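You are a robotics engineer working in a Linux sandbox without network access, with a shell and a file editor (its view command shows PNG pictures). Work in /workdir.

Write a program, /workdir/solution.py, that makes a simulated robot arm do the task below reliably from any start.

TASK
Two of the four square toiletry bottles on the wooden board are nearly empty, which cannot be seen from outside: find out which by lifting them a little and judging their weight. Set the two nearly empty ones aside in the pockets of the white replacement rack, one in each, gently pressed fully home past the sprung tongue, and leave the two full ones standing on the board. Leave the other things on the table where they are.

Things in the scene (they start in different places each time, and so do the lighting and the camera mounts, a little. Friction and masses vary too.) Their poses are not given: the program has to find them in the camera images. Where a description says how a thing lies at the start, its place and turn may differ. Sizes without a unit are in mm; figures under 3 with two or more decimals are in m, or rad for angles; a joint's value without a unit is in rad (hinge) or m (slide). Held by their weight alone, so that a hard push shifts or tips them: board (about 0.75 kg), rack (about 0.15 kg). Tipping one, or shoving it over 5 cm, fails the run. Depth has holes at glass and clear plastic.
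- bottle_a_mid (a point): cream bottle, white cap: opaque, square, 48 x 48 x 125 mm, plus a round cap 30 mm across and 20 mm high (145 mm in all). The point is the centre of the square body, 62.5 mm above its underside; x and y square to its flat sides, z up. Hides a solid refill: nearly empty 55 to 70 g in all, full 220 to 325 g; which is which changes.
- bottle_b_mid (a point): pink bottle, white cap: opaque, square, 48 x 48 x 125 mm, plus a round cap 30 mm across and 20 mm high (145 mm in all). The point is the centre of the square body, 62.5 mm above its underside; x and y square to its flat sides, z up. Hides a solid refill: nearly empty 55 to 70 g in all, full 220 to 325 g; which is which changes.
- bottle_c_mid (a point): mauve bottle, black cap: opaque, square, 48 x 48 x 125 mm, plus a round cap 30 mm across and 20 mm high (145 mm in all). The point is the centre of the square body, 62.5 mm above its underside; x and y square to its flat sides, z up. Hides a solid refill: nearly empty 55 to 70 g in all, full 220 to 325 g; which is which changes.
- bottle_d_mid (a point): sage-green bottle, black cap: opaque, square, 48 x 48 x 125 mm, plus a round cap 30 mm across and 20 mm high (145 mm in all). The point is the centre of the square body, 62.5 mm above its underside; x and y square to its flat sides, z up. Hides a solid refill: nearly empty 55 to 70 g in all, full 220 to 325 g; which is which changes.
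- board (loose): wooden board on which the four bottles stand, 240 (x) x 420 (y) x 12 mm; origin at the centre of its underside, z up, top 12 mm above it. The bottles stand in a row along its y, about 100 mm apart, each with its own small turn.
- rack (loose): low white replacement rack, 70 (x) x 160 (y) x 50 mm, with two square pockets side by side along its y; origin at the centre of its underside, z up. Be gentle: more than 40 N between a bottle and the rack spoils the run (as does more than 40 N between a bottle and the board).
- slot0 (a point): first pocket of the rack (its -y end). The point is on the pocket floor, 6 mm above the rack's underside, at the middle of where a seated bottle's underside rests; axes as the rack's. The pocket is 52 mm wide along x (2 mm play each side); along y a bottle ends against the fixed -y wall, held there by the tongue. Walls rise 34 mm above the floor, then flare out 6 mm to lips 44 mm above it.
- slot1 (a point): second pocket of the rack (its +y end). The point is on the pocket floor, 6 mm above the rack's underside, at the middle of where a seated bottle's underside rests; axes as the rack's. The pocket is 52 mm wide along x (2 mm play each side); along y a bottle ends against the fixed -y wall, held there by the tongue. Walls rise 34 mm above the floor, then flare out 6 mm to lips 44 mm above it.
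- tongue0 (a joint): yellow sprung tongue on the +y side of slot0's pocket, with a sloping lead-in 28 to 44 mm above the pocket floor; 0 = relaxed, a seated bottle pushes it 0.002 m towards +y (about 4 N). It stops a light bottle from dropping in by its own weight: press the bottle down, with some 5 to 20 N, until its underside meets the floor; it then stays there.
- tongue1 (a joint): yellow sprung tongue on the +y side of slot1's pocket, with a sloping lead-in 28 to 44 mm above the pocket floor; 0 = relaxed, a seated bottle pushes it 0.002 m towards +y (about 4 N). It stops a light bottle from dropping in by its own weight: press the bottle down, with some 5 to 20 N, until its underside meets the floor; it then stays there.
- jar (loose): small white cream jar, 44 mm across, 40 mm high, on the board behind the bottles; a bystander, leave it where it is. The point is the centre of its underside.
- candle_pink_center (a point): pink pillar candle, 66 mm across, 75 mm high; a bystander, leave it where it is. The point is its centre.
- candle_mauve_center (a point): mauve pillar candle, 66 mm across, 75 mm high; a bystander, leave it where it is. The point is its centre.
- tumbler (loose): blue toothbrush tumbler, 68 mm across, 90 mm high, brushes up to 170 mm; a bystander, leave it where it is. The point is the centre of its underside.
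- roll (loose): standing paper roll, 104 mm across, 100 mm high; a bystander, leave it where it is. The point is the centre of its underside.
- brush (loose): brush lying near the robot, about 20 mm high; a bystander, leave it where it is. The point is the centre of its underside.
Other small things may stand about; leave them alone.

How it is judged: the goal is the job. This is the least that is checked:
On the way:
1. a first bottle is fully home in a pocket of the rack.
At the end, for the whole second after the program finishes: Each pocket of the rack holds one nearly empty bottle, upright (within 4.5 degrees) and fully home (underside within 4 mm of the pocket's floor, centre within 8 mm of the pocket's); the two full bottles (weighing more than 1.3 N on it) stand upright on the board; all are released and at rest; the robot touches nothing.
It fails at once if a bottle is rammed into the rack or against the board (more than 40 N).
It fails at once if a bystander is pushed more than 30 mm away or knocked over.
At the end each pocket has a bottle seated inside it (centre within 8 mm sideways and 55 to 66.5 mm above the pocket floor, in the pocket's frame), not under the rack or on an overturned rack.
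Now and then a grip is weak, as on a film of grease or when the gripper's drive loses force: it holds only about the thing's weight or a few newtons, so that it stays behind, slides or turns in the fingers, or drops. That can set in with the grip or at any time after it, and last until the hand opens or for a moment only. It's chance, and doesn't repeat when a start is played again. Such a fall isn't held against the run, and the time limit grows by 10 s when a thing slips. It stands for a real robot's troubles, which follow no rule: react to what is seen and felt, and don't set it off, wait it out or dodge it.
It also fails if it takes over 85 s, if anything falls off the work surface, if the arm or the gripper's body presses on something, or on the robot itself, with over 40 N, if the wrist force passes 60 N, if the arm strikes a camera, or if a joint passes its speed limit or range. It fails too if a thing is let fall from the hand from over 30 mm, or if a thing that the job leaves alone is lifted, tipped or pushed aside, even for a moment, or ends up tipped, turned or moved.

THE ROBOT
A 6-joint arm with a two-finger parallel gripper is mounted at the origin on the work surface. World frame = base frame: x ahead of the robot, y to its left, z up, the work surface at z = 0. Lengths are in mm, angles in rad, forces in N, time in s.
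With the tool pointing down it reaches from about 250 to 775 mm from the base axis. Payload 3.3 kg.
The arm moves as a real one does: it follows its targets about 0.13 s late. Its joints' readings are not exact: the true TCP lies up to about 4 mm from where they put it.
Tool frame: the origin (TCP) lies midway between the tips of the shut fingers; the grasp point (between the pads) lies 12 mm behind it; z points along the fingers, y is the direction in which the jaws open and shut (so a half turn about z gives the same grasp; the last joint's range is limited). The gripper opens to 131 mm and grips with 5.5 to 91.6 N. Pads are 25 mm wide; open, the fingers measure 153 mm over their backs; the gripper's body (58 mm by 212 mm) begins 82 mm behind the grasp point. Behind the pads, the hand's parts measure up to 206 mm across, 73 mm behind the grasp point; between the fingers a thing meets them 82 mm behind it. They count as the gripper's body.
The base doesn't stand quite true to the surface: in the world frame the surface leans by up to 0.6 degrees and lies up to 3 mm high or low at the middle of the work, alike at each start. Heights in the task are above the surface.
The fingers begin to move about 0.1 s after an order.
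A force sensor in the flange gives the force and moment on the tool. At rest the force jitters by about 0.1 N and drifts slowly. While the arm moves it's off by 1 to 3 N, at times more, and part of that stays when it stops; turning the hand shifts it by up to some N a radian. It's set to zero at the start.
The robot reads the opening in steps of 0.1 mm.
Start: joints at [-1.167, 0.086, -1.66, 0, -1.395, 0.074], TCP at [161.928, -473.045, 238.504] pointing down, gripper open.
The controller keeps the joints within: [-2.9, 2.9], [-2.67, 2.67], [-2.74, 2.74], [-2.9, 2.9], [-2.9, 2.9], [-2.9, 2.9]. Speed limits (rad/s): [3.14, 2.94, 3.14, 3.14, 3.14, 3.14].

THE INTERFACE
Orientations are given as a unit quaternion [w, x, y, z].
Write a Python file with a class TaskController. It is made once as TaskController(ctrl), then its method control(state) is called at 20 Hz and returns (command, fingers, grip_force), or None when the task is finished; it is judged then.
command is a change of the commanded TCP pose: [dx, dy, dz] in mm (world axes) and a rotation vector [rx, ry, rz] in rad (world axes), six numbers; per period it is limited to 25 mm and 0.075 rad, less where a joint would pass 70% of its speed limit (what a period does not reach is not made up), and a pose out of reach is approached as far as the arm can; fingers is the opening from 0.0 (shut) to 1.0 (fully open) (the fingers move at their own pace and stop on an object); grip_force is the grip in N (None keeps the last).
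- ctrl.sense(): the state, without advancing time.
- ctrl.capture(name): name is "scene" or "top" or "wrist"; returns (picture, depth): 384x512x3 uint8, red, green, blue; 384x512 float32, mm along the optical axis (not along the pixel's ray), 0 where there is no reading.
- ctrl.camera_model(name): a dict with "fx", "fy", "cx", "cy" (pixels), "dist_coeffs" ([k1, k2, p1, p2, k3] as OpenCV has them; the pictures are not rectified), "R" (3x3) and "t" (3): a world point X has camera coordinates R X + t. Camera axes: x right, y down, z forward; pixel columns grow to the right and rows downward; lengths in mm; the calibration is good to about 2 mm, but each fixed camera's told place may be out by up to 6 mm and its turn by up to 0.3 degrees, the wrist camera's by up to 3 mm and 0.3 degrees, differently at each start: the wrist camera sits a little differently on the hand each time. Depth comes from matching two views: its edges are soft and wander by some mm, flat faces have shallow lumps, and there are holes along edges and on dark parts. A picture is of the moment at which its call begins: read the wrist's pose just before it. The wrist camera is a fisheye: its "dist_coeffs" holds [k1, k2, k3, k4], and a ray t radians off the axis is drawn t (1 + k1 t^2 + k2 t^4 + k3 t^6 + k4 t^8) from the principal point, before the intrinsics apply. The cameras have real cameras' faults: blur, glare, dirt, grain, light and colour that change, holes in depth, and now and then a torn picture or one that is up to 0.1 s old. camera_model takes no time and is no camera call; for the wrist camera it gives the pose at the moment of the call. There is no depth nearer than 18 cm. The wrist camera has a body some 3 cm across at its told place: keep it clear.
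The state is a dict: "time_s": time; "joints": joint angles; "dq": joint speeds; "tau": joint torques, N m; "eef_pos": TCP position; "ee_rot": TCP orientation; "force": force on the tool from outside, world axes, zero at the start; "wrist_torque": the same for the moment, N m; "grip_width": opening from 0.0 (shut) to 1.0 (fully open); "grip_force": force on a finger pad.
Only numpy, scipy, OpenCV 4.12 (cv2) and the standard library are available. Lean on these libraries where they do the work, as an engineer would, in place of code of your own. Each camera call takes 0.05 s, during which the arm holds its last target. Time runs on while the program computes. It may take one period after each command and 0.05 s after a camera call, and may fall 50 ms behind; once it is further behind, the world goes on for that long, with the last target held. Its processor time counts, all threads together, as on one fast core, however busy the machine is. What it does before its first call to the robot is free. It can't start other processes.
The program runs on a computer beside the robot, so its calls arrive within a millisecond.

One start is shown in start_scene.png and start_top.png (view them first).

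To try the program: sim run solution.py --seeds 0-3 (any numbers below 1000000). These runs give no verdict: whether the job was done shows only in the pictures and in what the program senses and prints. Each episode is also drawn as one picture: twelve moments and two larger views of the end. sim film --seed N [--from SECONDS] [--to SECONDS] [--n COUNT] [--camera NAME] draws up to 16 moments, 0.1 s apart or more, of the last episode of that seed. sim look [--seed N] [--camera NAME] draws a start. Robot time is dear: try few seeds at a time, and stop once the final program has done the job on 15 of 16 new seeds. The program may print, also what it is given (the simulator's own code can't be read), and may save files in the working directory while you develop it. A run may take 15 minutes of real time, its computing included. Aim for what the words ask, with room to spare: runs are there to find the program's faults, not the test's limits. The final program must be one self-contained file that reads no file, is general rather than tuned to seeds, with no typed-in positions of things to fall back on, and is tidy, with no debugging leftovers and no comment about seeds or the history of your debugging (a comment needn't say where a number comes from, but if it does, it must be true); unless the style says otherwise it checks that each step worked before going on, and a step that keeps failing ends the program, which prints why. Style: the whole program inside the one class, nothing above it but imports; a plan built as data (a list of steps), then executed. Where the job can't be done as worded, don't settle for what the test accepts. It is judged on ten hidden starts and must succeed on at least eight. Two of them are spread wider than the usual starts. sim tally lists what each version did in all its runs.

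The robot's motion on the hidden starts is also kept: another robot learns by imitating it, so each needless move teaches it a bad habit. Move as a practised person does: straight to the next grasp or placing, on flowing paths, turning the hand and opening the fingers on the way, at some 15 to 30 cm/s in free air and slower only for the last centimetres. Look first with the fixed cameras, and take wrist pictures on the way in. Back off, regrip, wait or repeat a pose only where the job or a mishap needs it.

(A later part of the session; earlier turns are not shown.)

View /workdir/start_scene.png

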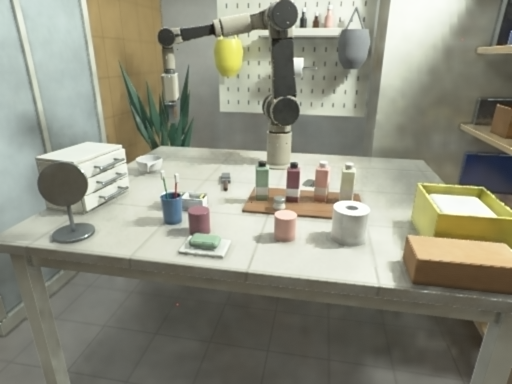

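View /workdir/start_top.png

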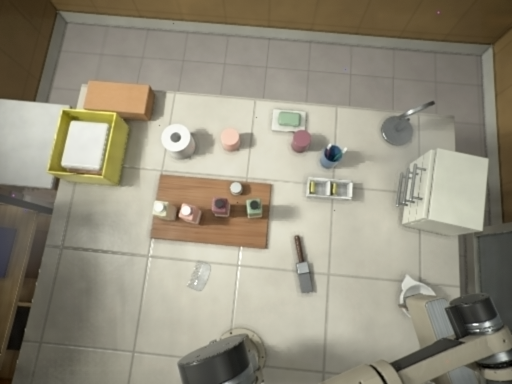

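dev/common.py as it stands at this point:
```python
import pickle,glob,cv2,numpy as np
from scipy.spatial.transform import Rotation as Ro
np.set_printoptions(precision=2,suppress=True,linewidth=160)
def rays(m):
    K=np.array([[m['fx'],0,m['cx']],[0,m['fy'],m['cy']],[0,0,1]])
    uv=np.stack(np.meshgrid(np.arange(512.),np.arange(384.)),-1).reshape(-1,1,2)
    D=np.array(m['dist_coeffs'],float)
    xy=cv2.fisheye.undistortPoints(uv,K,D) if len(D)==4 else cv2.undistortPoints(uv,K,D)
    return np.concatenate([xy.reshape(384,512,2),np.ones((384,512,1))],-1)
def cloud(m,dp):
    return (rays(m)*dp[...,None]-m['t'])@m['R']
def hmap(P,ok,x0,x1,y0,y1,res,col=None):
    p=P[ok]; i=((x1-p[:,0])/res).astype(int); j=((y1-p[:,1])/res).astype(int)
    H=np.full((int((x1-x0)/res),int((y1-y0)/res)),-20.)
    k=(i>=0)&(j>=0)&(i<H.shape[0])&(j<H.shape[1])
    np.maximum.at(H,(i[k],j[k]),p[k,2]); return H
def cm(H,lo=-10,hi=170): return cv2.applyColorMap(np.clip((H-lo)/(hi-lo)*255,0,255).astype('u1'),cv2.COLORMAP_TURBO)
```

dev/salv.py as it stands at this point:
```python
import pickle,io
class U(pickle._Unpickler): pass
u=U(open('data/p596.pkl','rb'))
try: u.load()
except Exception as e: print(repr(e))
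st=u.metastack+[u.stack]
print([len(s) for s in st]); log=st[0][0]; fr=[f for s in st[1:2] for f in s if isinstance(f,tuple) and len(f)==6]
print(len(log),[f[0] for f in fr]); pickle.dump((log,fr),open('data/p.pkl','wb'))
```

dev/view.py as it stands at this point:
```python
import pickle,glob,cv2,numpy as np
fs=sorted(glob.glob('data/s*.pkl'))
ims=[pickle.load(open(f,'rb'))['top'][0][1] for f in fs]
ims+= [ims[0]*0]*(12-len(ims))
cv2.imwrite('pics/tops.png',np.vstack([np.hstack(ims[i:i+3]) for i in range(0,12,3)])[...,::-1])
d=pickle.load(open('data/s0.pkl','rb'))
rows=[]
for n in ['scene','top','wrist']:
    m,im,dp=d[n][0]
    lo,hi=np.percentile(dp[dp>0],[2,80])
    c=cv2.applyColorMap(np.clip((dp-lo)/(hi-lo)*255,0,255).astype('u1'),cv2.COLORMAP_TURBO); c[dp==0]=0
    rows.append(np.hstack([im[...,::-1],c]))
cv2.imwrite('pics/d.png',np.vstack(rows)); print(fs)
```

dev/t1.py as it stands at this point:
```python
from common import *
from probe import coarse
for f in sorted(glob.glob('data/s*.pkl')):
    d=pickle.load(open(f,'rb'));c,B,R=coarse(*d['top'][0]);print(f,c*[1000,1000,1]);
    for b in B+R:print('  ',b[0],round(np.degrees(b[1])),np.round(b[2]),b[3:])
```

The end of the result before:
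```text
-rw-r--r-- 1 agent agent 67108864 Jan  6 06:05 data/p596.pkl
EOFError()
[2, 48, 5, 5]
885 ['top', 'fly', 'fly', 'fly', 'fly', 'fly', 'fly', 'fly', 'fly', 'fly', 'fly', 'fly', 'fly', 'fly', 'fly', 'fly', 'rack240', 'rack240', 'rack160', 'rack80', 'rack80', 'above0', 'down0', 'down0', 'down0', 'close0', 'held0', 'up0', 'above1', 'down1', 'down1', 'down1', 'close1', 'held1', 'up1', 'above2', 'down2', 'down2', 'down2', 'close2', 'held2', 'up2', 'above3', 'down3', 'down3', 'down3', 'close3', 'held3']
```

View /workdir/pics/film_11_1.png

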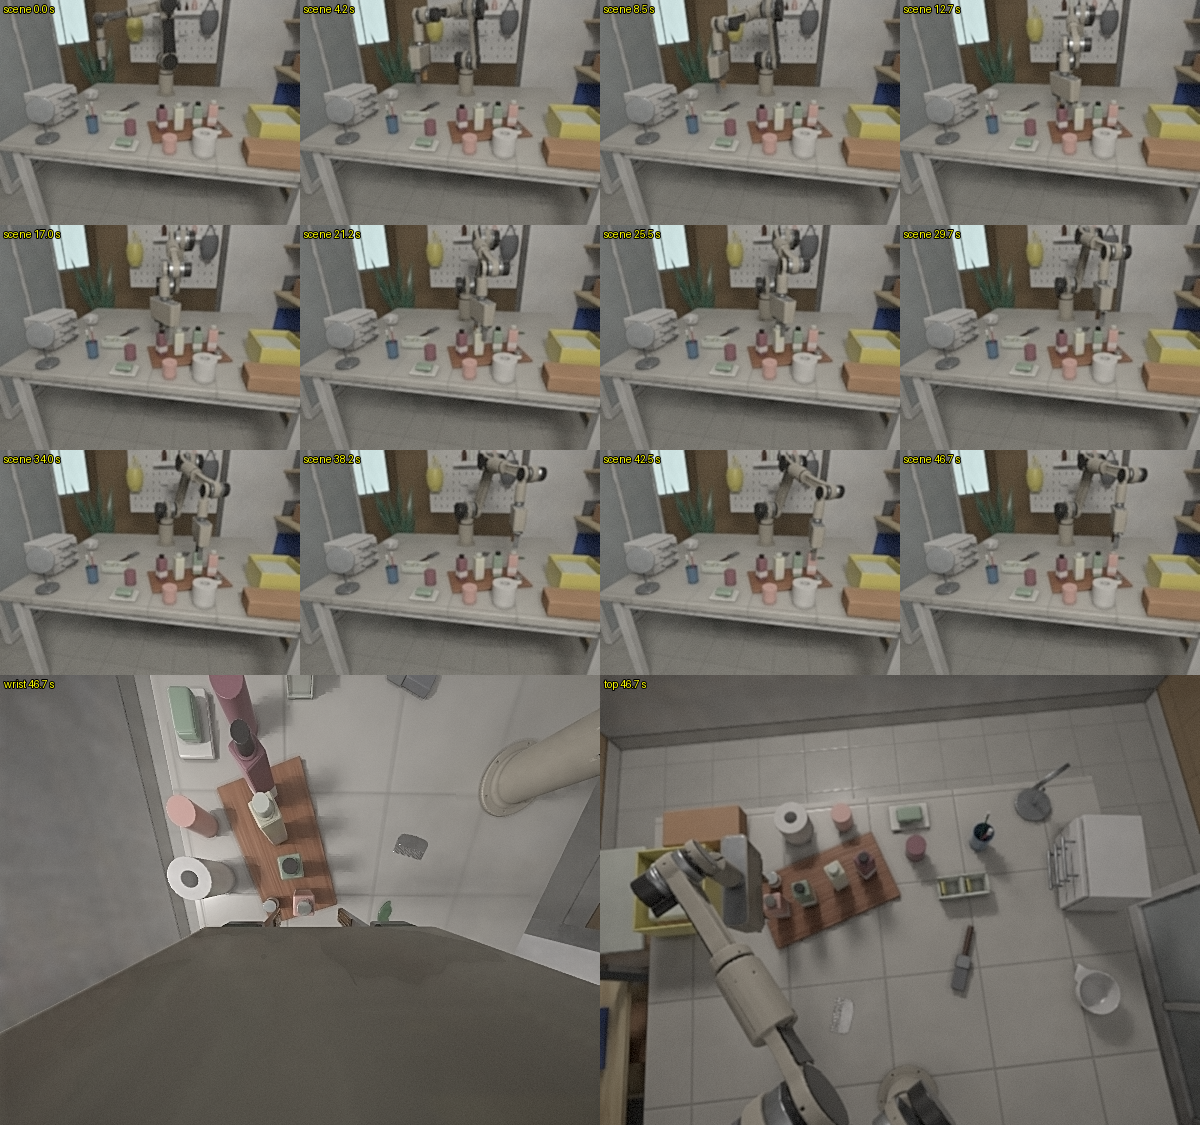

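```bash
cd /workdir; cat >> dev/common.py <<'E'
def plot(series,fn,W=1600,Hh=220,marks=()):
    out=[]
    for name,t,ys in series:
        ys=np.array(ys,float).reshape(len(t),-1);t=np.array(t);im=np.full((Hh,W,3),255,'u1');lo,hi=ys.min(),ys.max()+1e-6
        X=lambda t_:(50+(t_-t[0])/(t[-1]-t[0])*(W-60));Y=lambda y:(Hh-10-(y-lo)/(hi-lo)*(Hh-20))
        st=10**np.floor(np.log10((hi-lo)/2));st*=2 if (hi-lo)/st>10 else 1
        for g in np.arange(np.ceil(lo/st)*st,hi,st):
            cv2.line(im,(50,int(Y(g))),(W,int(Y(g))),(220,220,220));cv2.putText(im,'%.3g'%round(g,6),(0,int(Y(g))+4),0,.4,(0,0,0))
        for tm,l in marks:
            cv2.line(im,(int(X(tm)),0),(int(X(tm)),Hh),(200,200,200))
            if not out:cv2.putText(im,l,(int(X(tm)),12+12*(sum(map(ord,l))%4)),0,.35,(0,0,0))
        for k in range(ys.shape[1]):cv2.polylines(im,[np.c_[X(t),Y(ys[:,k])].astype('i4')],0,[(0,0,220),(0,160,0),(220,0,0),(0,0,0),(200,0,200),(0,200,200)][k],1,16)
        cv2.putText(im,name,(60,Hh-12),0,.5,(0,0,0));out.append(im)
    cv2.imwrite(fn,np.vstack(out))
E
cat > dev/t2.py <<'E'
from common import *
log,fr=pickle.load(open('data/p.pkl','rb'))
t=[l[1]['time_s'] for l in log];g=lambda k:np.array([l[1][k] for l in log])
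marks=[(t[i],log[i][0]) for i in range(1,len(t)) if log[i][0]!=log[i-1][0]]
plot([('fz',t,g('force')[:,2]),('fxy',t,g('force')[:,:2]),('tq',t,g('wrist_torque')),('w',t,np.c_[g('grip_width')*131,g('grip_force')]),('err',t,np.clip(g('eef_pos')-np.array([l[2] for l in log]),-3,3))],'pics/f.png',marks=marks)
for tag in dict.fromkeys(l[0] for l in log):
    L=[l[1] for l in log if l[0]==tag]
    if tag[:4] in('base','clos','held','open'):print(tag,np.array([s['force'][2] for s in L]),L[-1]['grip_width']*131)
print([round(l[1]['grip_width']*131,1) for l in log if l[0]=='close1'],[round(l[1]['grip_force'],1) for l in log if l[0]=='close1'])
ims=[]
for f in fr:
    if f[0] in('rack240','rack160','rack80','above0','close0','held0','above2','held2') and f[0] not in [i[0] for i in ims]:
        P=cloud(f[3],f[5]);c=cm(P[...,2]);c[f[5]==0]=0
        ims.append((f[0],np.hstack([cv2.resize(a[60:270,130:390],None,fx=1.5,fy=1.5) for a in (f[4][...,::-1],c)])))
cv2.imwrite('pics/d.png',np.vstack([np.hstack([ims[i][1],ims[i+1][1]]) for i in range(0,8,2)]))
E
python3 dev/t2.py
```

View /workdir/pics/f.png

View /workdir/pics/d.png

```text
base0 [-0.38 -0.05 -0.    0.3   0.5   0.42  0.44  0.59  0.53  0.63  0.67  0.69  0.71  0.42  0.66  0.74  0.61  0.98  0.52  0.65] 98.27696295166946
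close0 [ 0.55  0.48  0.6   0.6   0.74  0.65  0.82  1.46  1.37  1.23 -0.18  0.41  0.32  0.65  0.43  0.03  0.27  0.2   0.22  0.17  0.31  0.18  0.18] 47.96010062509529
held0 [ 0.81  0.01 -0.13 -0.13 -0.34 -0.23 -0.53 -0.46 -0.6  -0.57 -0.19 -0.4  -0.52 -0.62 -0.46 -0.52 -0.61 -0.62 -0.57 -0.57 -0.1  -0.23 -0.39] 47.96010062509529
open0 [ 0.68  0.58  0.35  0.3   0.33  0.32  0.25 -0.2   0.33  0.48  0.13  0.29  0.42  0.19  0.21  0.49  0.11  0.39  0.2   0.3 ] 98.27696295166946
base1 [0.04 0.1  0.26 0.43 0.64 0.56 0.24 0.41 0.71 0.5  0.6  0.44 0.54 0.3  0.63 0.33 0.45 0.65 0.78 0.37] 98.27696295166946
close1 [ 0.49  0.67  0.41  0.22  0.48  0.37  0.68 -0.06  0.01 -0.01 -0.06 -0.26  0.04  0.09 -0.04  0.02  2.06  2.79  2.61  2.71  2.38  2.64  2.44] 48.31361488031712
held1 [-0.37 -0.22 -0.39 -0.21 -0.47 -0.32 -0.14 -0.75 -0.5  -0.85 -0.93 -0.79 -0.78 -0.68 -1.1  -0.99 -0.58 -1.05 -0.64 -0.66 -0.8  -0.82 -0.65] 48.31361488031712
open1 [-0.43 -0.7   0.18  0.25  0.17  0.22  0.09  0.43  0.18  0.54  0.24  0.14  0.46  0.46  0.51  0.37  0.41  0.63  0.12  0.3 ] 98.27696295166946
base2 [-0.13  0.12  0.54  0.41  0.35  0.18  0.28  0.06  0.52  0.18  0.52  0.31  0.42  0.57  0.25  0.41  0.56  0.52  0.32  0.64] 98.27696295166946
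close2 [0.62 0.31 0.26 0.3  0.14 1.56 0.17 3.79 3.55 3.84 3.84 3.79 3.88 4.05 3.6  3.56 3.67 3.82 3.67 3.86 4.07 3.75 4.  ] 48.784967220612906
held2 [-1.87 -1.98 -2.43 -2.63 -2.57 -2.72 -3.06 -2.64 -2.88 -2.61 -2.64 -2.57 -2.78 -2.88 -2.94 -2.89 -2.73 -2.7  -2.83 -3.11 -2.75 -2.78 -2.74] 48.66712913553896
open2 [-2.1  -2.44  0.01  0.34  0.39  0.21  0.58  0.45  0.39  0.44  0.7   0.22  0.39  0.31  0.41  0.46  0.56  0.61  0.39  0.51] 98.27696295166946
base3 [0.05 0.18 0.18 0.49 0.65 0.54 0.38 0.57 0.39 0.63 0.66 0.4  0.71 0.61 0.64 0.57 0.51 0.6  0.53 0.43] 98.27696295166946
close3 [0.31 0.56 0.55 0.6  0.38 0.76 1.62 8.68 8.97 9.26 8.85 9.08 9.05 9.19 8.94 8.93 9.   9.13 9.1  8.83 8.99 8.85 9.22] 49.13848147583473
held3 [-0.17 -0.36 -0.29 -0.76 -0.73 -1.07 -0.92 -0.91 -0.85 -0.83 -0.67 -0.99 -0.86 -0.69 -0.79 -0.77 -1.23 -0.78 -1.01 -0.93 -0.84 -0.9  -1.07] 49.02064339076079
open3 [-0.26 -0.56 -0.09 -0.14  0.18  0.24  0.04  0.26  0.51  0.5   0.4   0.54  0.43  0.1   0.44  0.34  0.18  0.46  0.7   0.35] 98.27696295166946
[98.3, 98.3, 93.2, 83.8, 72.9, 61.5, 50.0, 48.3, 48.3, 48.3, 48.3, 48.3, 48.3, 48.3, 48.3, 48.3, 48.3, 48.3, 48.3, 48.3, 48.3, 48.3, 48.3] [0.0, 0.0, 0.0, 0.0, 0.0, 0.1, 0.1, 29.5, 29.5, 29.5, 29.5, 29.5, 29.5, 29.5, 29.5, 29.5, 29.5, 29.5, 29.5, 29.6, 29.6, 29.6, 29.6]
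```

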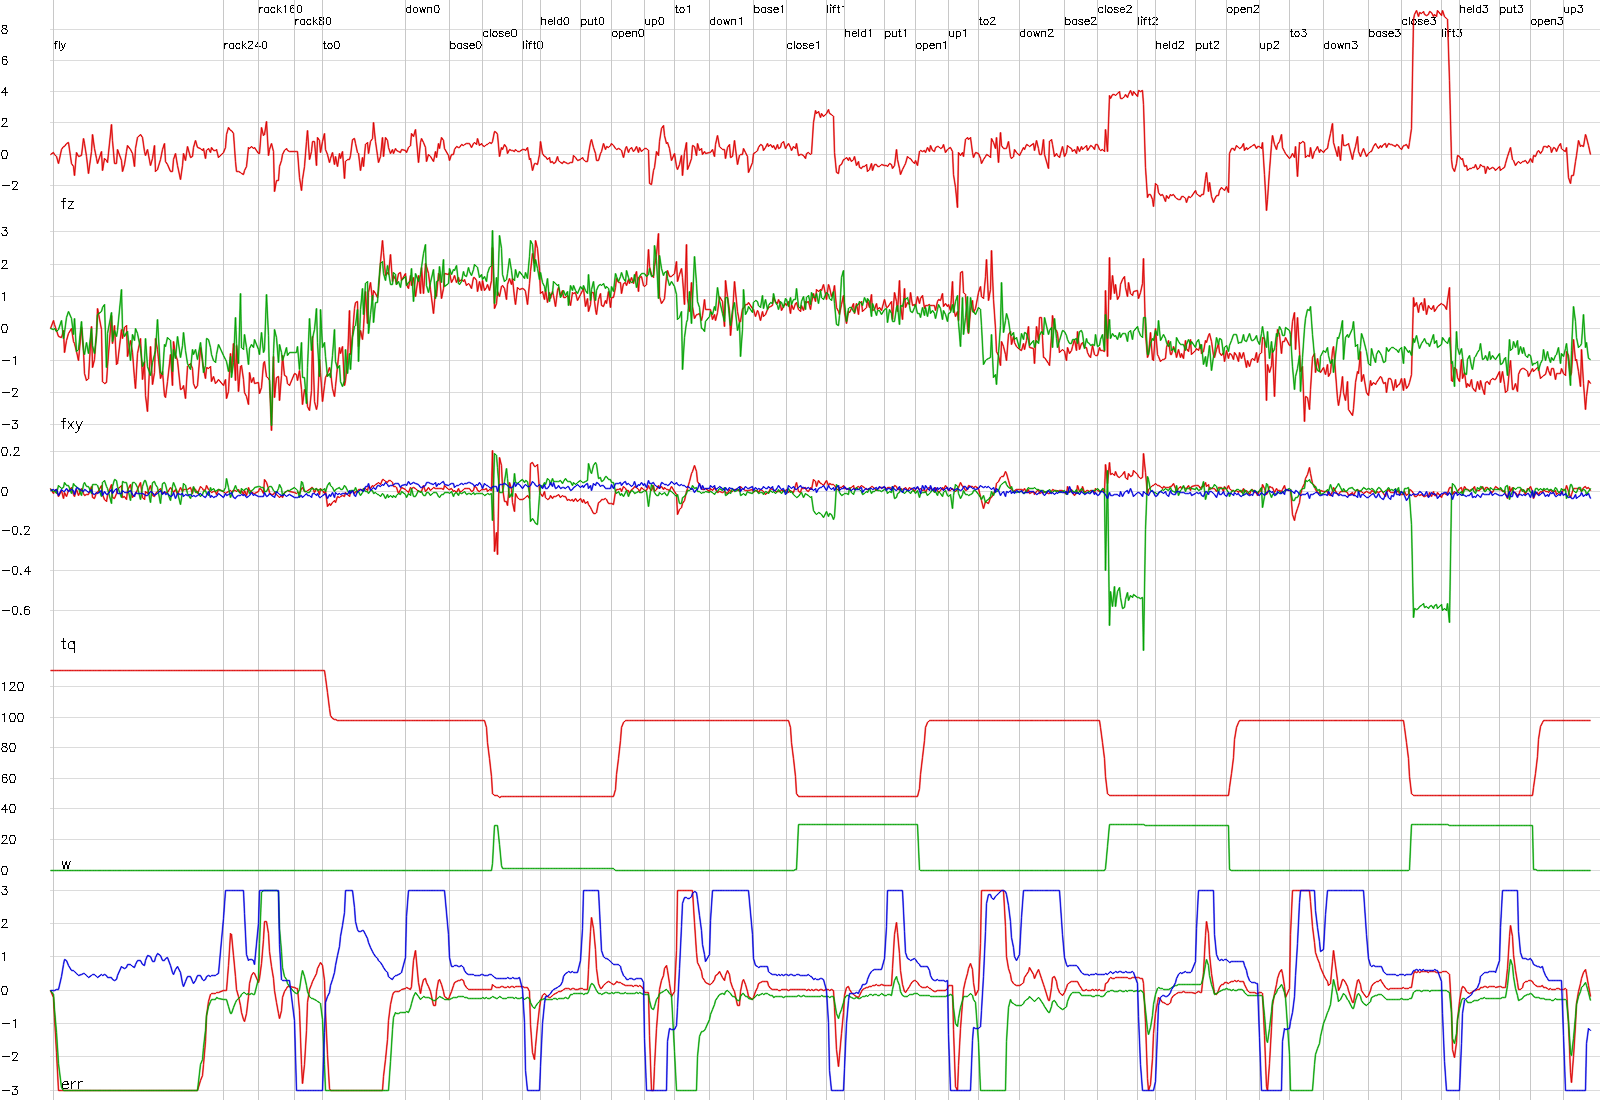

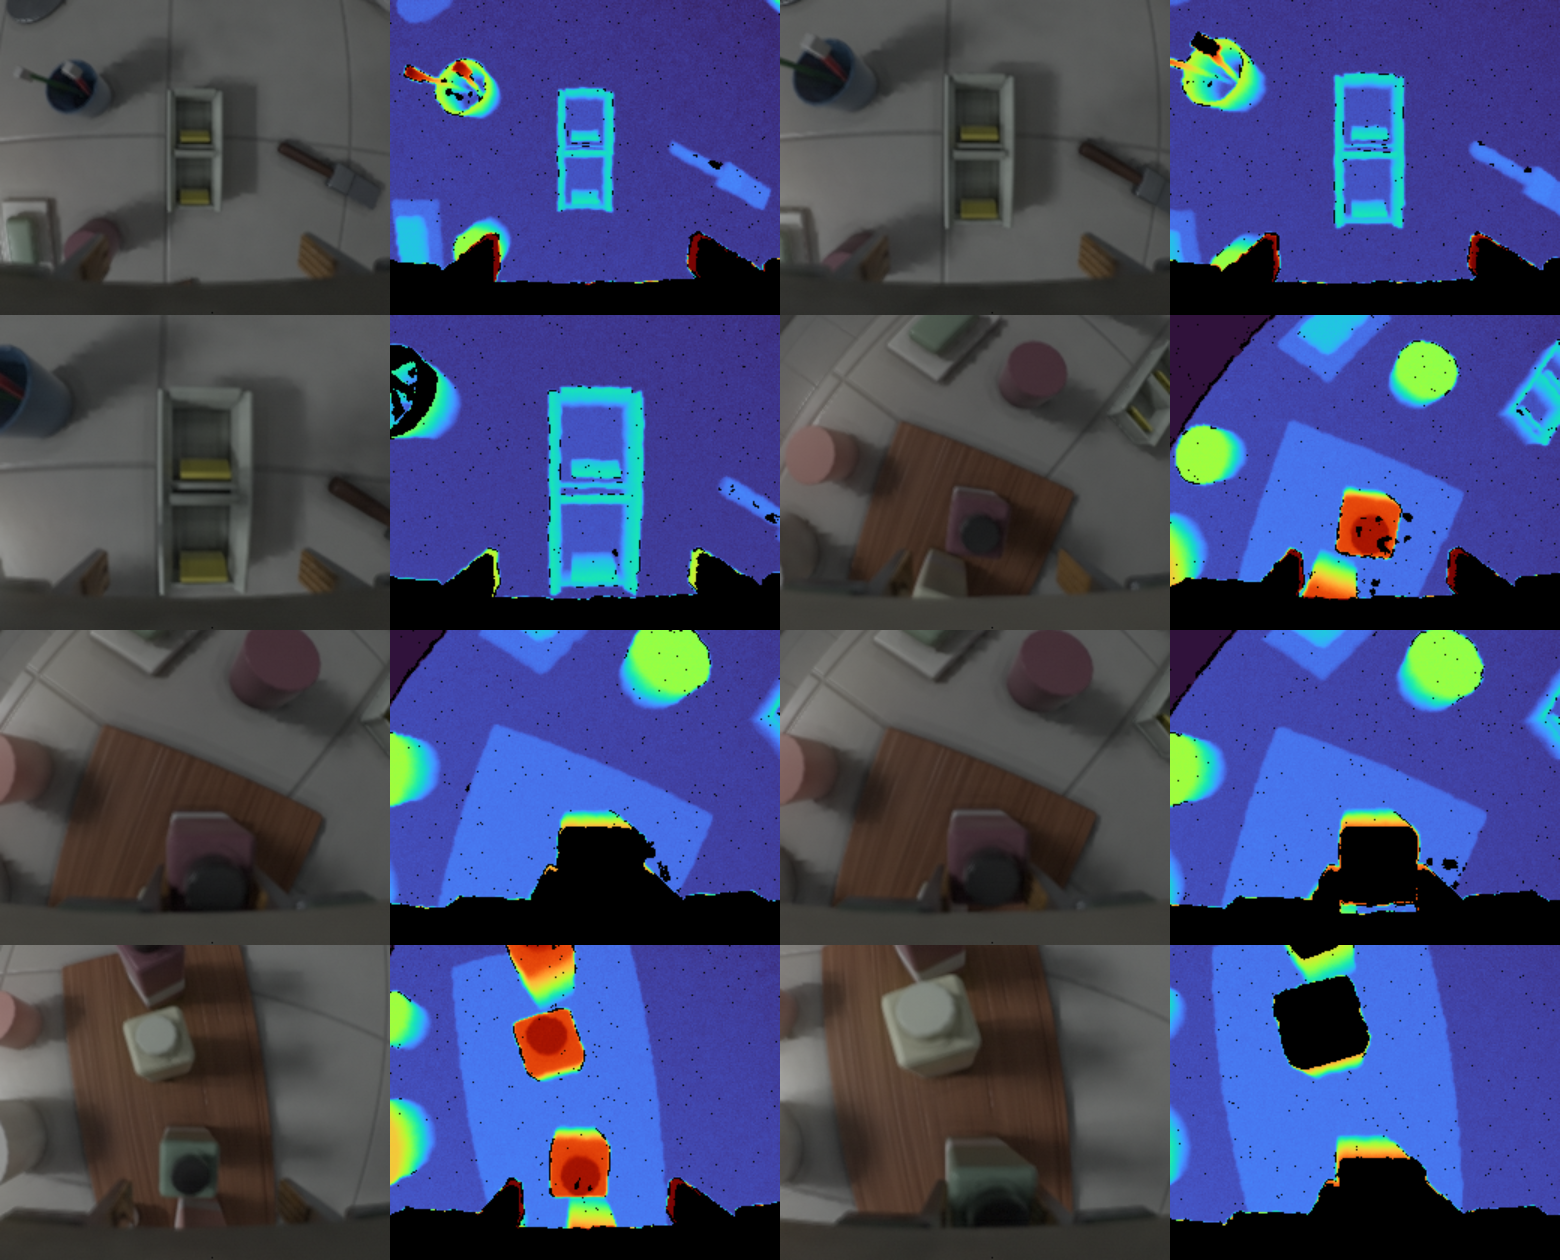

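```bash
cd /workdir; cat > dev/t3.py <<'E'
from common import *
log,fr=pickle.load(open('data/p.pkl','rb'))
def proj(m,X):
    K=np.array([[m['fx'],0,m['cx']],[0,m['fy'],m['cy']],[0,0,1]])
    return cv2.fisheye.projectPoints((X.reshape(-1,1,3)@m['R'].T+m['t']),np.zeros(3),np.zeros(3),K,np.array(m['dist_coeffs']))[0].reshape(X.shape[:-1]+(2,)).astype('f4')
out=[]
for f in [fr[16],fr[18],fr[19]]:
    m=f[3];P=cloud(m,f[5]);ok=f[5]>0;c=np.array([596.4,-237.6])
    near=ok&(np.abs(P[...,:2]-c)<[70,120]).all(-1);z0=np.median(P[near&(P[...,2]<15)][:,2]);print(f[0],z0)
    im=np.zeros((800,440,3),'u1');p=P[near];p=p[np.argsort(p[:,2])];col=cm(p[:,2]-z0,0,55)[:,0]
    for q,k in zip(p,col):cv2.circle(im,(int((q[0]-c[0])*4+220),int(400-(q[1]-c[1])*4)),3,k.tolist(),-1)
    x,y=np.meshgrid((np.arange(440)-220)/4,(400-np.arange(800))/4)
    uv=proj(m,np.stack([x+c[0],y+c[1],x*0+z0+48],-1));rgb=cv2.convertScaleAbs(cv2.remap(f[4][...,::-1],uv,None,2),alpha=2)
    for a in(im,rgb):
        for g in range(-100,101,20):
            cv2.line(a,(0,400-g*4),(15,400-g*4),(255,255,255));cv2.putText(a,str(g),(16,404-g*4),0,.4,(255,255,255));cv2.line(a,(220+g*4,0),(220+g*4,15),(255,255,255))
    out+= [im,rgb]
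cv2.imwrite('pics/d.png',np.hstack(out[2:]))
m=fr[19][3];P=cloud(m,fr[19][5]);p=P[fr[19][5]>0]-[*c,z0];
S=[]
k=(abs(p[:,0])<10)&(abs(p[:,1])<100);o=np.argsort(p[k,1]);S.append(('y',p[k,1][o],p[k,2][o]))
k=(abs(p[:,0])<50)&(abs(p[:,1]+45)<10);o=np.argsort(p[k,0]);S.append(('x',p[k,0][o],p[k,2][o]))
plot(S,'pics/e.png',Hh=300,marks=[(v,str(v)) for v in range(-100,100,10)])
L=[l for l in log if l[0][-1]=='2' and l[0][:2]!='to'];t=[l[1]['time_s'] for l in L];g=lambda k:np.array([l[1][k] for l in L])
plot([('fz',t,g('force')[:,2]),('z',t,np.clip(g('eef_pos')[:,2],0,130)),('tau',t,g('tau')[:,1:3]-g('tau')[50,1:3])],'pics/f.png',Hh=300)
E
python3 dev/t3.py
```

View /workdir/pics/d.png

View /workdir/pics/e.png

View /workdir/pics/f.png

```text
rack240 0.6448392844209725
rack160 0.828790822831822
rack80 0.9541089276481491
Traceback (most recent call last):
  File "/workdir/dev/t3.py", line 24, in <module>
    L=[l for l in log if l[0][-1]=='2' and l[0][:2]!='to'];t=[l[1]['time_s'] for l in L];g=lambda k:np.array([l[1][k] for l in L])
                         ~~~~^^^^
IndexError: string index out of range
```

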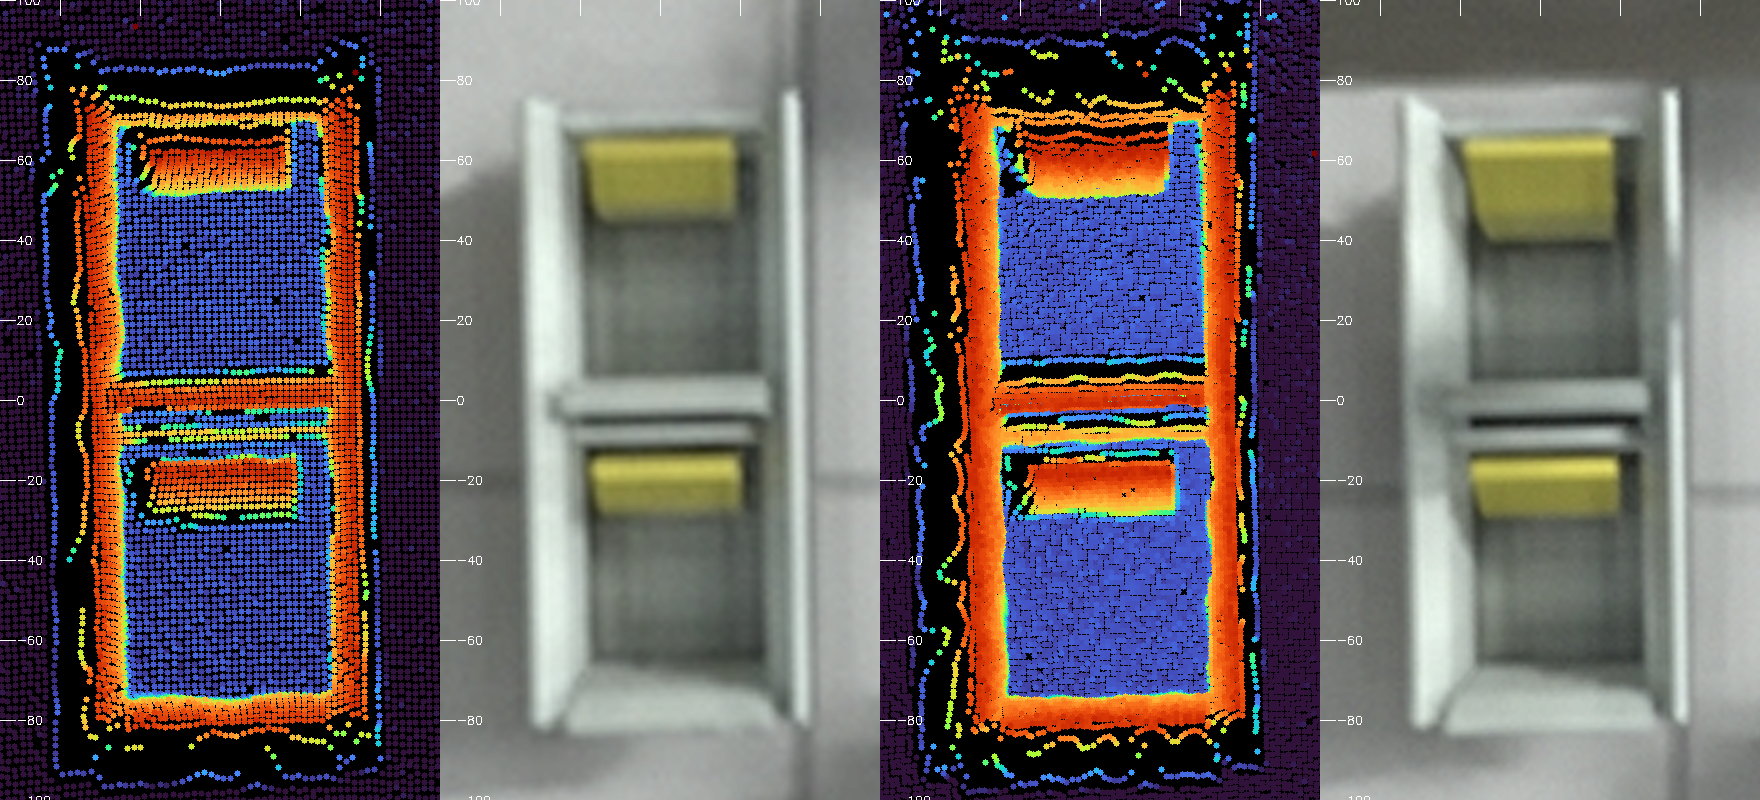

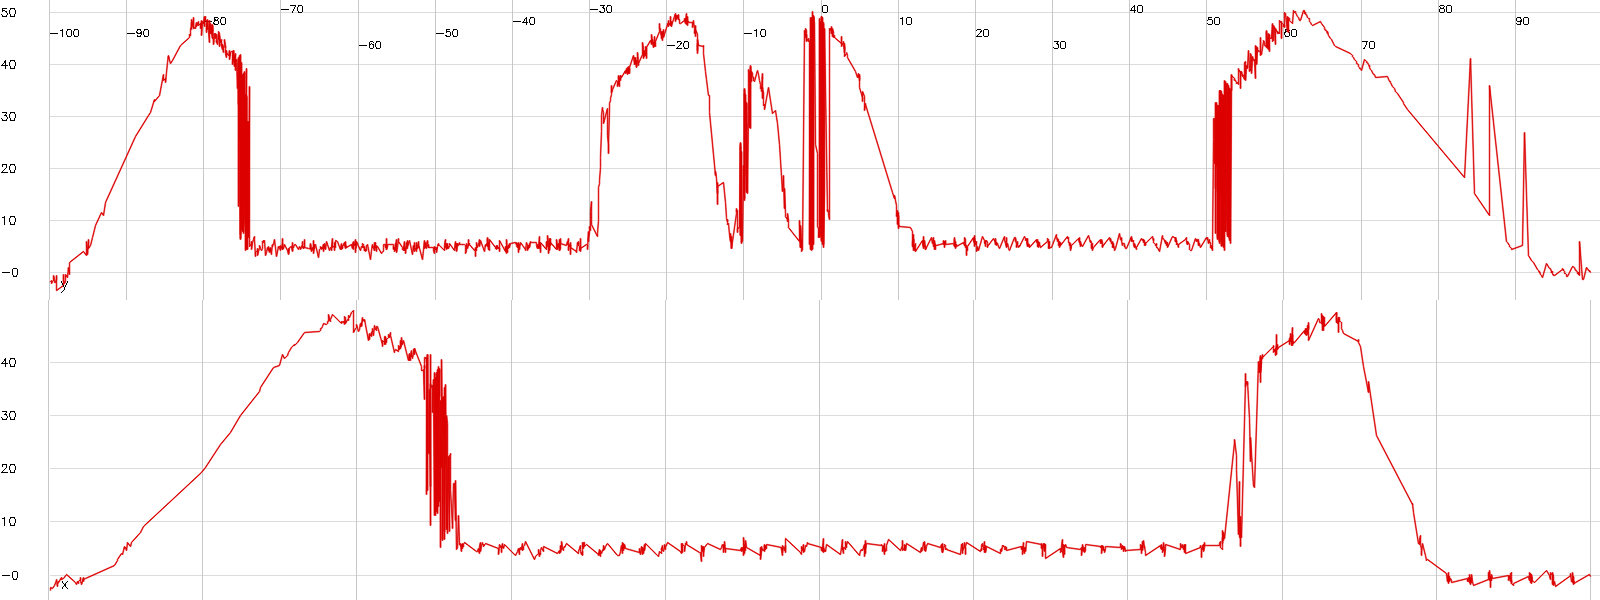

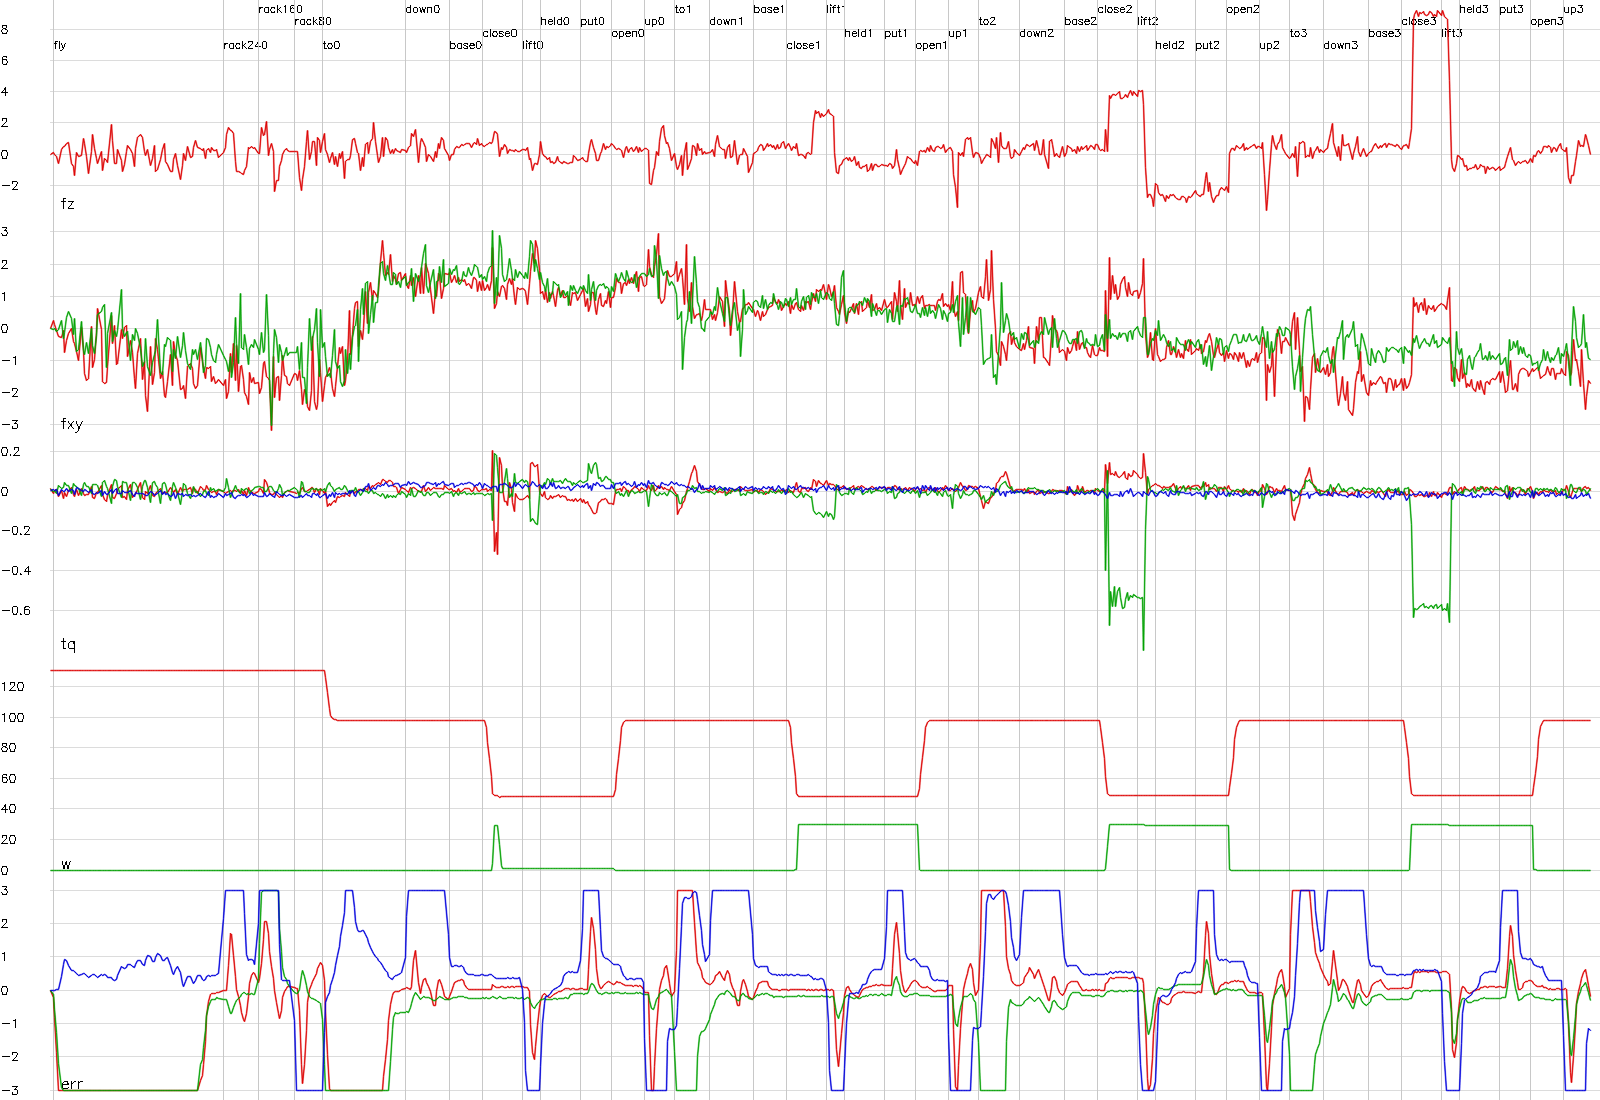

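```bash
cd /workdir; cat > dev/t4.py <<'E'
from common import *
from scipy.optimize import least_squares
import time
log,fr=pickle.load(open('data/p.pkl','rb'))
def rot(a):return np.array([[np.cos(a),-np.sin(a)],[np.sin(a),np.cos(a)]])
RID=np.array([[-31,0,0,78],[31,0,0,78],[0,-77,31,0],[0,3,31,0],[0,-17,16,0],[0,63,16,0]],float)
def fitrack(P,ok,g):
    q=(P[...,:2]-g[:2])@rot(g[2]);near=ok&(abs(q)<[60,105]).all(-1)
    if near.sum()<300:return
    z0=np.median(P[near&(P[...,2]<10)&(abs(q[...,0])>40)][:,2]);p=P[near&(abs(q)<[48,95]).all(-1)&(P[...,2]-z0>41)&(P[...,2]-z0<56)][:,:2]
    if len(p)<50:return
    def res(g):
        q=(p-g[:2])@rot(g[2]);return np.linalg.norm(np.maximum(abs(q[:,None]-RID[:,:2])-RID[:,2:],0),axis=-1).min(1)
    r=least_squares(res,g,loss='soft_l1',f_scale=3,x_scale=[1,1,.02],max_nfev=20);return r.x[:2],round(np.degrees(r.x[2]),1),len(p),round(np.sqrt(np.mean(r.fun**2)),2),round(z0,1)
def fitb(P,ok,g):
    k=ok&(np.linalg.norm(P[...,:2]-g,axis=-1)<45)&(P[...,2]>130)&(P[...,2]<165)
    k=cv2.morphologyEx(k.astype('u1'),cv2.MORPH_OPEN,np.ones((2,2)),anchor=(0,0)).astype(bool)&k
    if k.sum()<100:return
    p=P[k];H=cv2.convexHull(p[:,:2].astype('f4'))[:,0];M=cv2.moments(H);e=(np.roll(H,1,0)-H)@[1,1j]
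    a=np.angle((e**4/abs(e)**3).sum())/4;q=p[:,:2]@rot(a);lo,hi=np.percentile(q,[2,98],axis=0)
    cap=p[p[:,2]>np.percentile(p[:,2],97)-6]
    return np.array([M['m10'],M['m01']])/M['m00'],rot(a)@(lo+hi)/2,cap[:,:2].mean(0),round(np.degrees(a),1),hi-lo,round(np.median(cap[:,2]),1),round(np.percentile(p[:,2],30),1)
def tips(m,st,dp):
    R=Ro.from_quat(st['ee_rot'],scalar_first=True).as_matrix();T=(cloud(m,dp)-st['eef_pos'])@R;w=st['grip_width']*131/2;o=[]
    for s in(-1,1):
        k=(dp>0)&(abs(T[...,0])<20)&(abs(T[...,2]+3)<8)&(abs(s*T[...,1]-w-3)<12)
        o.append(np.r_[np.median(T[k],0)-[0,s*w,0],np.percentile(T[k][:,0],[3,97]).mean(),k.sum()] if k.sum()>10 else np.full(5,np.nan))
    return o
B=[(674.6,64.2),(651.2,147.2),(606,245.6),(577.3,326)]
for i,f in enumerate(fr[1:]):
    P=cloud(f[3],f[5]);ok=f[5]>0;a,b=tips(f[3],f[2],f[5])
    print(f[0],f[2]['eef_pos'].round(),'tips',((a+b)/2)[[1,3,2,4]],fitrack(P,ok,np.array([596.4,-237.6,.02])) if i<21 else fitb(P,ok,B[int(f[0][-1])]))
for f in sorted(glob.glob('data/s*.pkl')):
    d=pickle.load(open(f,'rb'));print([sum(tips(w[0],d['state'],w[2]))/2 for w in d['wrist']])
L=[l for l in log if l[0][-1:]=='2' and l[0][:2]!='to'];t=[l[1]['time_s'] for l in L];g=lambda k:np.array([l[1][k] for l in L])
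plot([('fz',t,np.clip(g('force')[:,2],-4,1.5)),('z',t,np.clip(g('eef_pos')[:,2],0,130))],'pics/f.png',Hh=300)
E
python3 dev/t4.py 2>&1 | sed 's/np.float64//g;s/array//g'
```

View /workdir/pics/f.png

```text
fly [ 162. -473.  238.] tips [-1.09 -1.98 -6.21 79.5 ] (([ 595.93, -240.73]), (1.2), 293, (3.83), (-0.6))
fly [ 171. -467.  239.] tips [-1.09 -1.03 -6.81 73.5 ] (([ 596.21, -240.82]), (-0.1), 313, (3.68), (-0.6))
fly [ 188. -455.  239.] tips [-1.13 -2.25 -6.92 75.5 ] (([ 595.86, -240.1 ]), (0.8), 331, (3.85), (-0.4))
fly [ 212. -438.  239.] tips [-0.9  -1.66 -6.33 80.  ] (([ 595.88, -240.12]), (1.3), 318, (3.29), (-0.4))
fly [ 243. -418.  239.] tips [-0.87 -1.95 -6.31 73.  ] (([ 596.  , -240.73]), (1.5), 367, (3.99), (-0.4))
fly [ 279. -394.  239.] tips [-1.36 -1.66 -6.93 73.5 ] (([ 595.88, -239.74]), (1.6), 360, (3.48), (-0.4))
fly [ 316. -366.  239.] tips [-1.22 -2.63 -6.7  78.5 ] (([ 595.71, -240.41]), (1.2), 355, (2.85), (-0.0))
fly [ 357. -338.  240.] tips [-1.01 -3.42 -6.4  76.  ] (([ 596.09, -240.51]), (1.2), 444, (3.0), (0.0))
fly [ 399. -311.  240.] tips [-1.01 -1.76 -7.12 71.5 ] (([ 596.26, -241.03]), (1.0), 562, (2.74), (0.0))
fly [ 441. -283.  240.] tips [-1.18 -2.65 -6.72 76.5 ] (([ 595.97, -240.31]), (1.1), 607, (2.76), (0.1))
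fly [ 480. -257.  241.] tips [-1.12 -2.02 -6.75 71.5 ] (([ 596.69, -240.88]), (0.8), 722, (2.47), (0.1))
fly [ 515. -233.  241.] tips [-0.95 -2.01 -7.23 74.  ] (([ 596.54, -240.39]), (0.8), 864, (2.39), (0.2))
fly [ 546. -212.  241.] tips [-1.21 -2.33 -6.68 71.5 ] (([ 596.68, -240.47]), (1.0), 894, (2.26), (0.2))
fly [ 571. -195.  240.] tips [-1.11 -2.08 -6.94 74.  ] (([ 596.9 , -239.82]), (1.1), 927, (2.25), (0.1))
fly [ 588. -184.  240.] tips [-0.98 -3.15 -6.13 73.5 ] (([ 597.02, -240.29]), (1.1), 874, (2.16), (0.1))
rack240 [ 596. -178.  240.] tips [-0.76 -2.09 -6.81 77.  ] (([ 597.13, -239.85]), (1.0), 954, (2.3), (0.2))
rack240 [ 596. -178.  241.] tips [-1.2  -2.67 -6.66 75.5 ] (([ 597.19, -239.9 ]), (1.0), 957, (2.3), (0.1))
rack160 [ 597. -178.  161.] tips [-1.12 -2.25 -6.57 78.  ] (([ 597.36, -239.78]), (1.1), 1510, (2.21), (0.3))
rack80 [ 596. -197.   80.] tips [-0.92 -2.41 -6.4  79.  ] (([ 597.01, -240.01]), (1.0), 2930, (2.42), (0.5))
rack80 [ 596. -198.   80.] tips [-0.75 -2.65 -6.38 88.5 ] (([ 596.96, -239.97]), (1.1), 2963, (2.49), (0.5))
above0 [675.  64. 191.] tips [-0.86 -2.72 -5.85 64.5 ] (([ 596.17, -239.47]), (0.7), 571, (2.71), (0.2))
down0 [676.  64. 185.] tips [-1.19 -1.64 -6.8  62.  ] (([687.07,  55.37]), ([687.52,  54.76]), ([686.39,  54.68]), (31.2), ([42.16, 42.22]), (159.8), (140.0))
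down0 [675.  64. 147.] tips [-0.86 -1.74 -6.49 68.5 ] (([687.38,  55.66]), ([687.82,  54.99]), ([684.08,  57.62]), (33.1), ([42.45, 43.42]), (148.0), (139.4))
down0 [674.  64. 113.] tips [-0.92 -1.43 -6.46 67.5 ] None
close0 [675.  64. 108.] tips [nan nan nan nan] None
held0 [675.  64. 124.] tips [ 0.06  1.44 -6.19 37.5 ] None
up0 [674.  64. 189.] tips [-1.03 -2.94 -6.29 63.5 ] (([685.18,  54.25]), ([685.22,  53.53]), ([685.56,  53.38]), (39.9), ([42.41, 42.28]), (159.9), (140.1))
above1 [651. 146. 191.] tips [-0.92 -1.17 -6.51 63.  ] (([665.02, 141.82]), ([665.18, 141.18]), ([663.58, 141.96]), (16.1), ([41.97, 42.88]), (160.6), (140.9))
down1 [652. 147. 185.] tips [-0.95 -2.19 -6.52 62.5 ] (([665.12, 142.15]), ([665.31, 141.09]), ([663.57, 141.9 ]), (18.2), ([42.06, 42.55]), (160.6), (140.8))
down1 [651. 147. 147.] tips [-1.08 -1.36 -6.57 71.  ] (([665.08, 141.99]), ([665.06, 141.37]), ([660.15, 141.88]), (18.6), ([43.15, 43.73]), (149.9), (140.2))
down1 [651. 147. 113.] tips [-1.21 -1.18 -6.57 69.5 ] None
close1 [651. 147. 108.] tips [nan nan nan nan] None
held1 [651. 147. 124.] tips [nan nan nan nan] None
up1 [651. 147. 189.] tips [-1.07 -1.42 -6.42 67.  ] (([660.57, 142.28]), ([660.93, 141.5 ]), ([659.3 , 142.49]), (25.7), ([42.48, 41.76]), (160.6), (140.9))
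above2 [606. 245. 191.] tips [-1.14 -1.73 -7.14 61.5 ] (([618.78, 242.06]), ([618.58, 241.29]), ([617.7 , 241.82]), (8.4), ([42.11, 42.51]), (161.3), (141.6))
down2 [607. 245. 185.] tips [-0.77 -1.64 -6.72 65.5 ] (([618.79, 242.71]), ([618.78, 241.27]), ([617.84, 241.43]), (9.1), ([42.72, 41.94]), (161.4), (141.6))
down2 [606. 245. 147.] tips [-0.86 -1.78 -6.62 69.5 ] (([618.83, 242.8 ]), ([618.51, 241.74]), ([615.36, 243.83]), (8.0), ([43.14, 43.42]), (152.4), (140.8))
down2 [606. 245. 113.] tips [-0.8  -1.27 -6.82 70.  ] None
close2 [606. 246. 109.] tips [nan nan nan nan] None
held2 [606. 246. 124.] tips [nan nan nan nan] None
up2 [606. 245. 189.] tips [-1.06 -2.47 -6.65 70.5 ] (([614.9 , 241.95]), ([614.52, 241.11]), ([614.1 , 241.92]), (8.7), ([42.11, 42.59]), (161.3), (141.4))
above3 [578. 325. 191.] tips [-1.14 -1.95 -5.83 65.5 ] (([591.47, 324.01]), ([591.32, 323.19]), ([590.27, 324.13]), (2.0), ([42.02, 41.57]), (162.1), (142.3))
down3 [579. 326. 185.] tips [-0.95 -2.42 -6.33 66.5 ] (([591.95, 323.95]), ([591.04, 322.99]), ([590.21, 324.3 ]), (2.8), ([43.22, 41.52]), (162.1), (142.3))
down3 [577. 326. 147.] tips [-0.85 -2.05 -7.02 69.5 ] (([592.04, 324.92]), ([591.04, 323.23]), ([586.62, 321.42]), (3.2), ([43.74, 42.91]), (150.7), (141.4))
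down3 [577. 326. 113.] tips [-0.89 -1.68 -6.29 70.  ] None
close3 [578. 326. 109.] tips [nan nan nan nan] None
held3 [577. 326. 124.] tips [nan nan nan nan] None
[([ 2.63, -0.82, -6.89, -2.76, 73.  ]), ([ 3.19, -1.25, -6.73, -2.16, 78.  ])]
[([ 2.66,  1.51, -6.93, -3.3 , 68.  ]), ([ 2.85,  1.39, -6.96, -1.94, 70.5 ])]
[([ 5.86,  2.36, -6.53,  2.92, 71.5 ]), ([ 5.8 ,  2.33, -6.64,  2.62, 75.  ])]
[([ 2.71,  0.13, -7.04, -1.12, 71.  ]), ([ 2.13,  0.24, -7.29, -1.23, 66.5 ])]
[([ 5.11,  1.53, -5.8 ,  1.46, 91.5 ]), ([ 3.65,  1.35, -6.13,  0.8 , 89.5 ])]
[([ 3.22,  1.96, -6.95, -1.  , 58.  ]), ([ 2.97,  2.21, -7.05, -1.93, 57.  ])]
[([ 3.38,  1.01, -7.12, -1.05, 68.5 ]), ([ 3.83,  1.52, -7.27, -1.15, 69.5 ])]
[([ 4.19, -0.32, -7.07, -0.54, 65.5 ]), ([ 3.41,  0.18, -6.98, -1.01, 66.  ])]
[([ 4.05,  2.65, -7.04, -0.37, 63.5 ]), ([ 4.11,  2.38, -7.2 , -0.09, 61.  ])]
[([ 2.08,  1.73, -7.23, -2.09, 70.  ]), ([ 1.13,  1.73, -6.61, -2.68, 67.5 ])]
```

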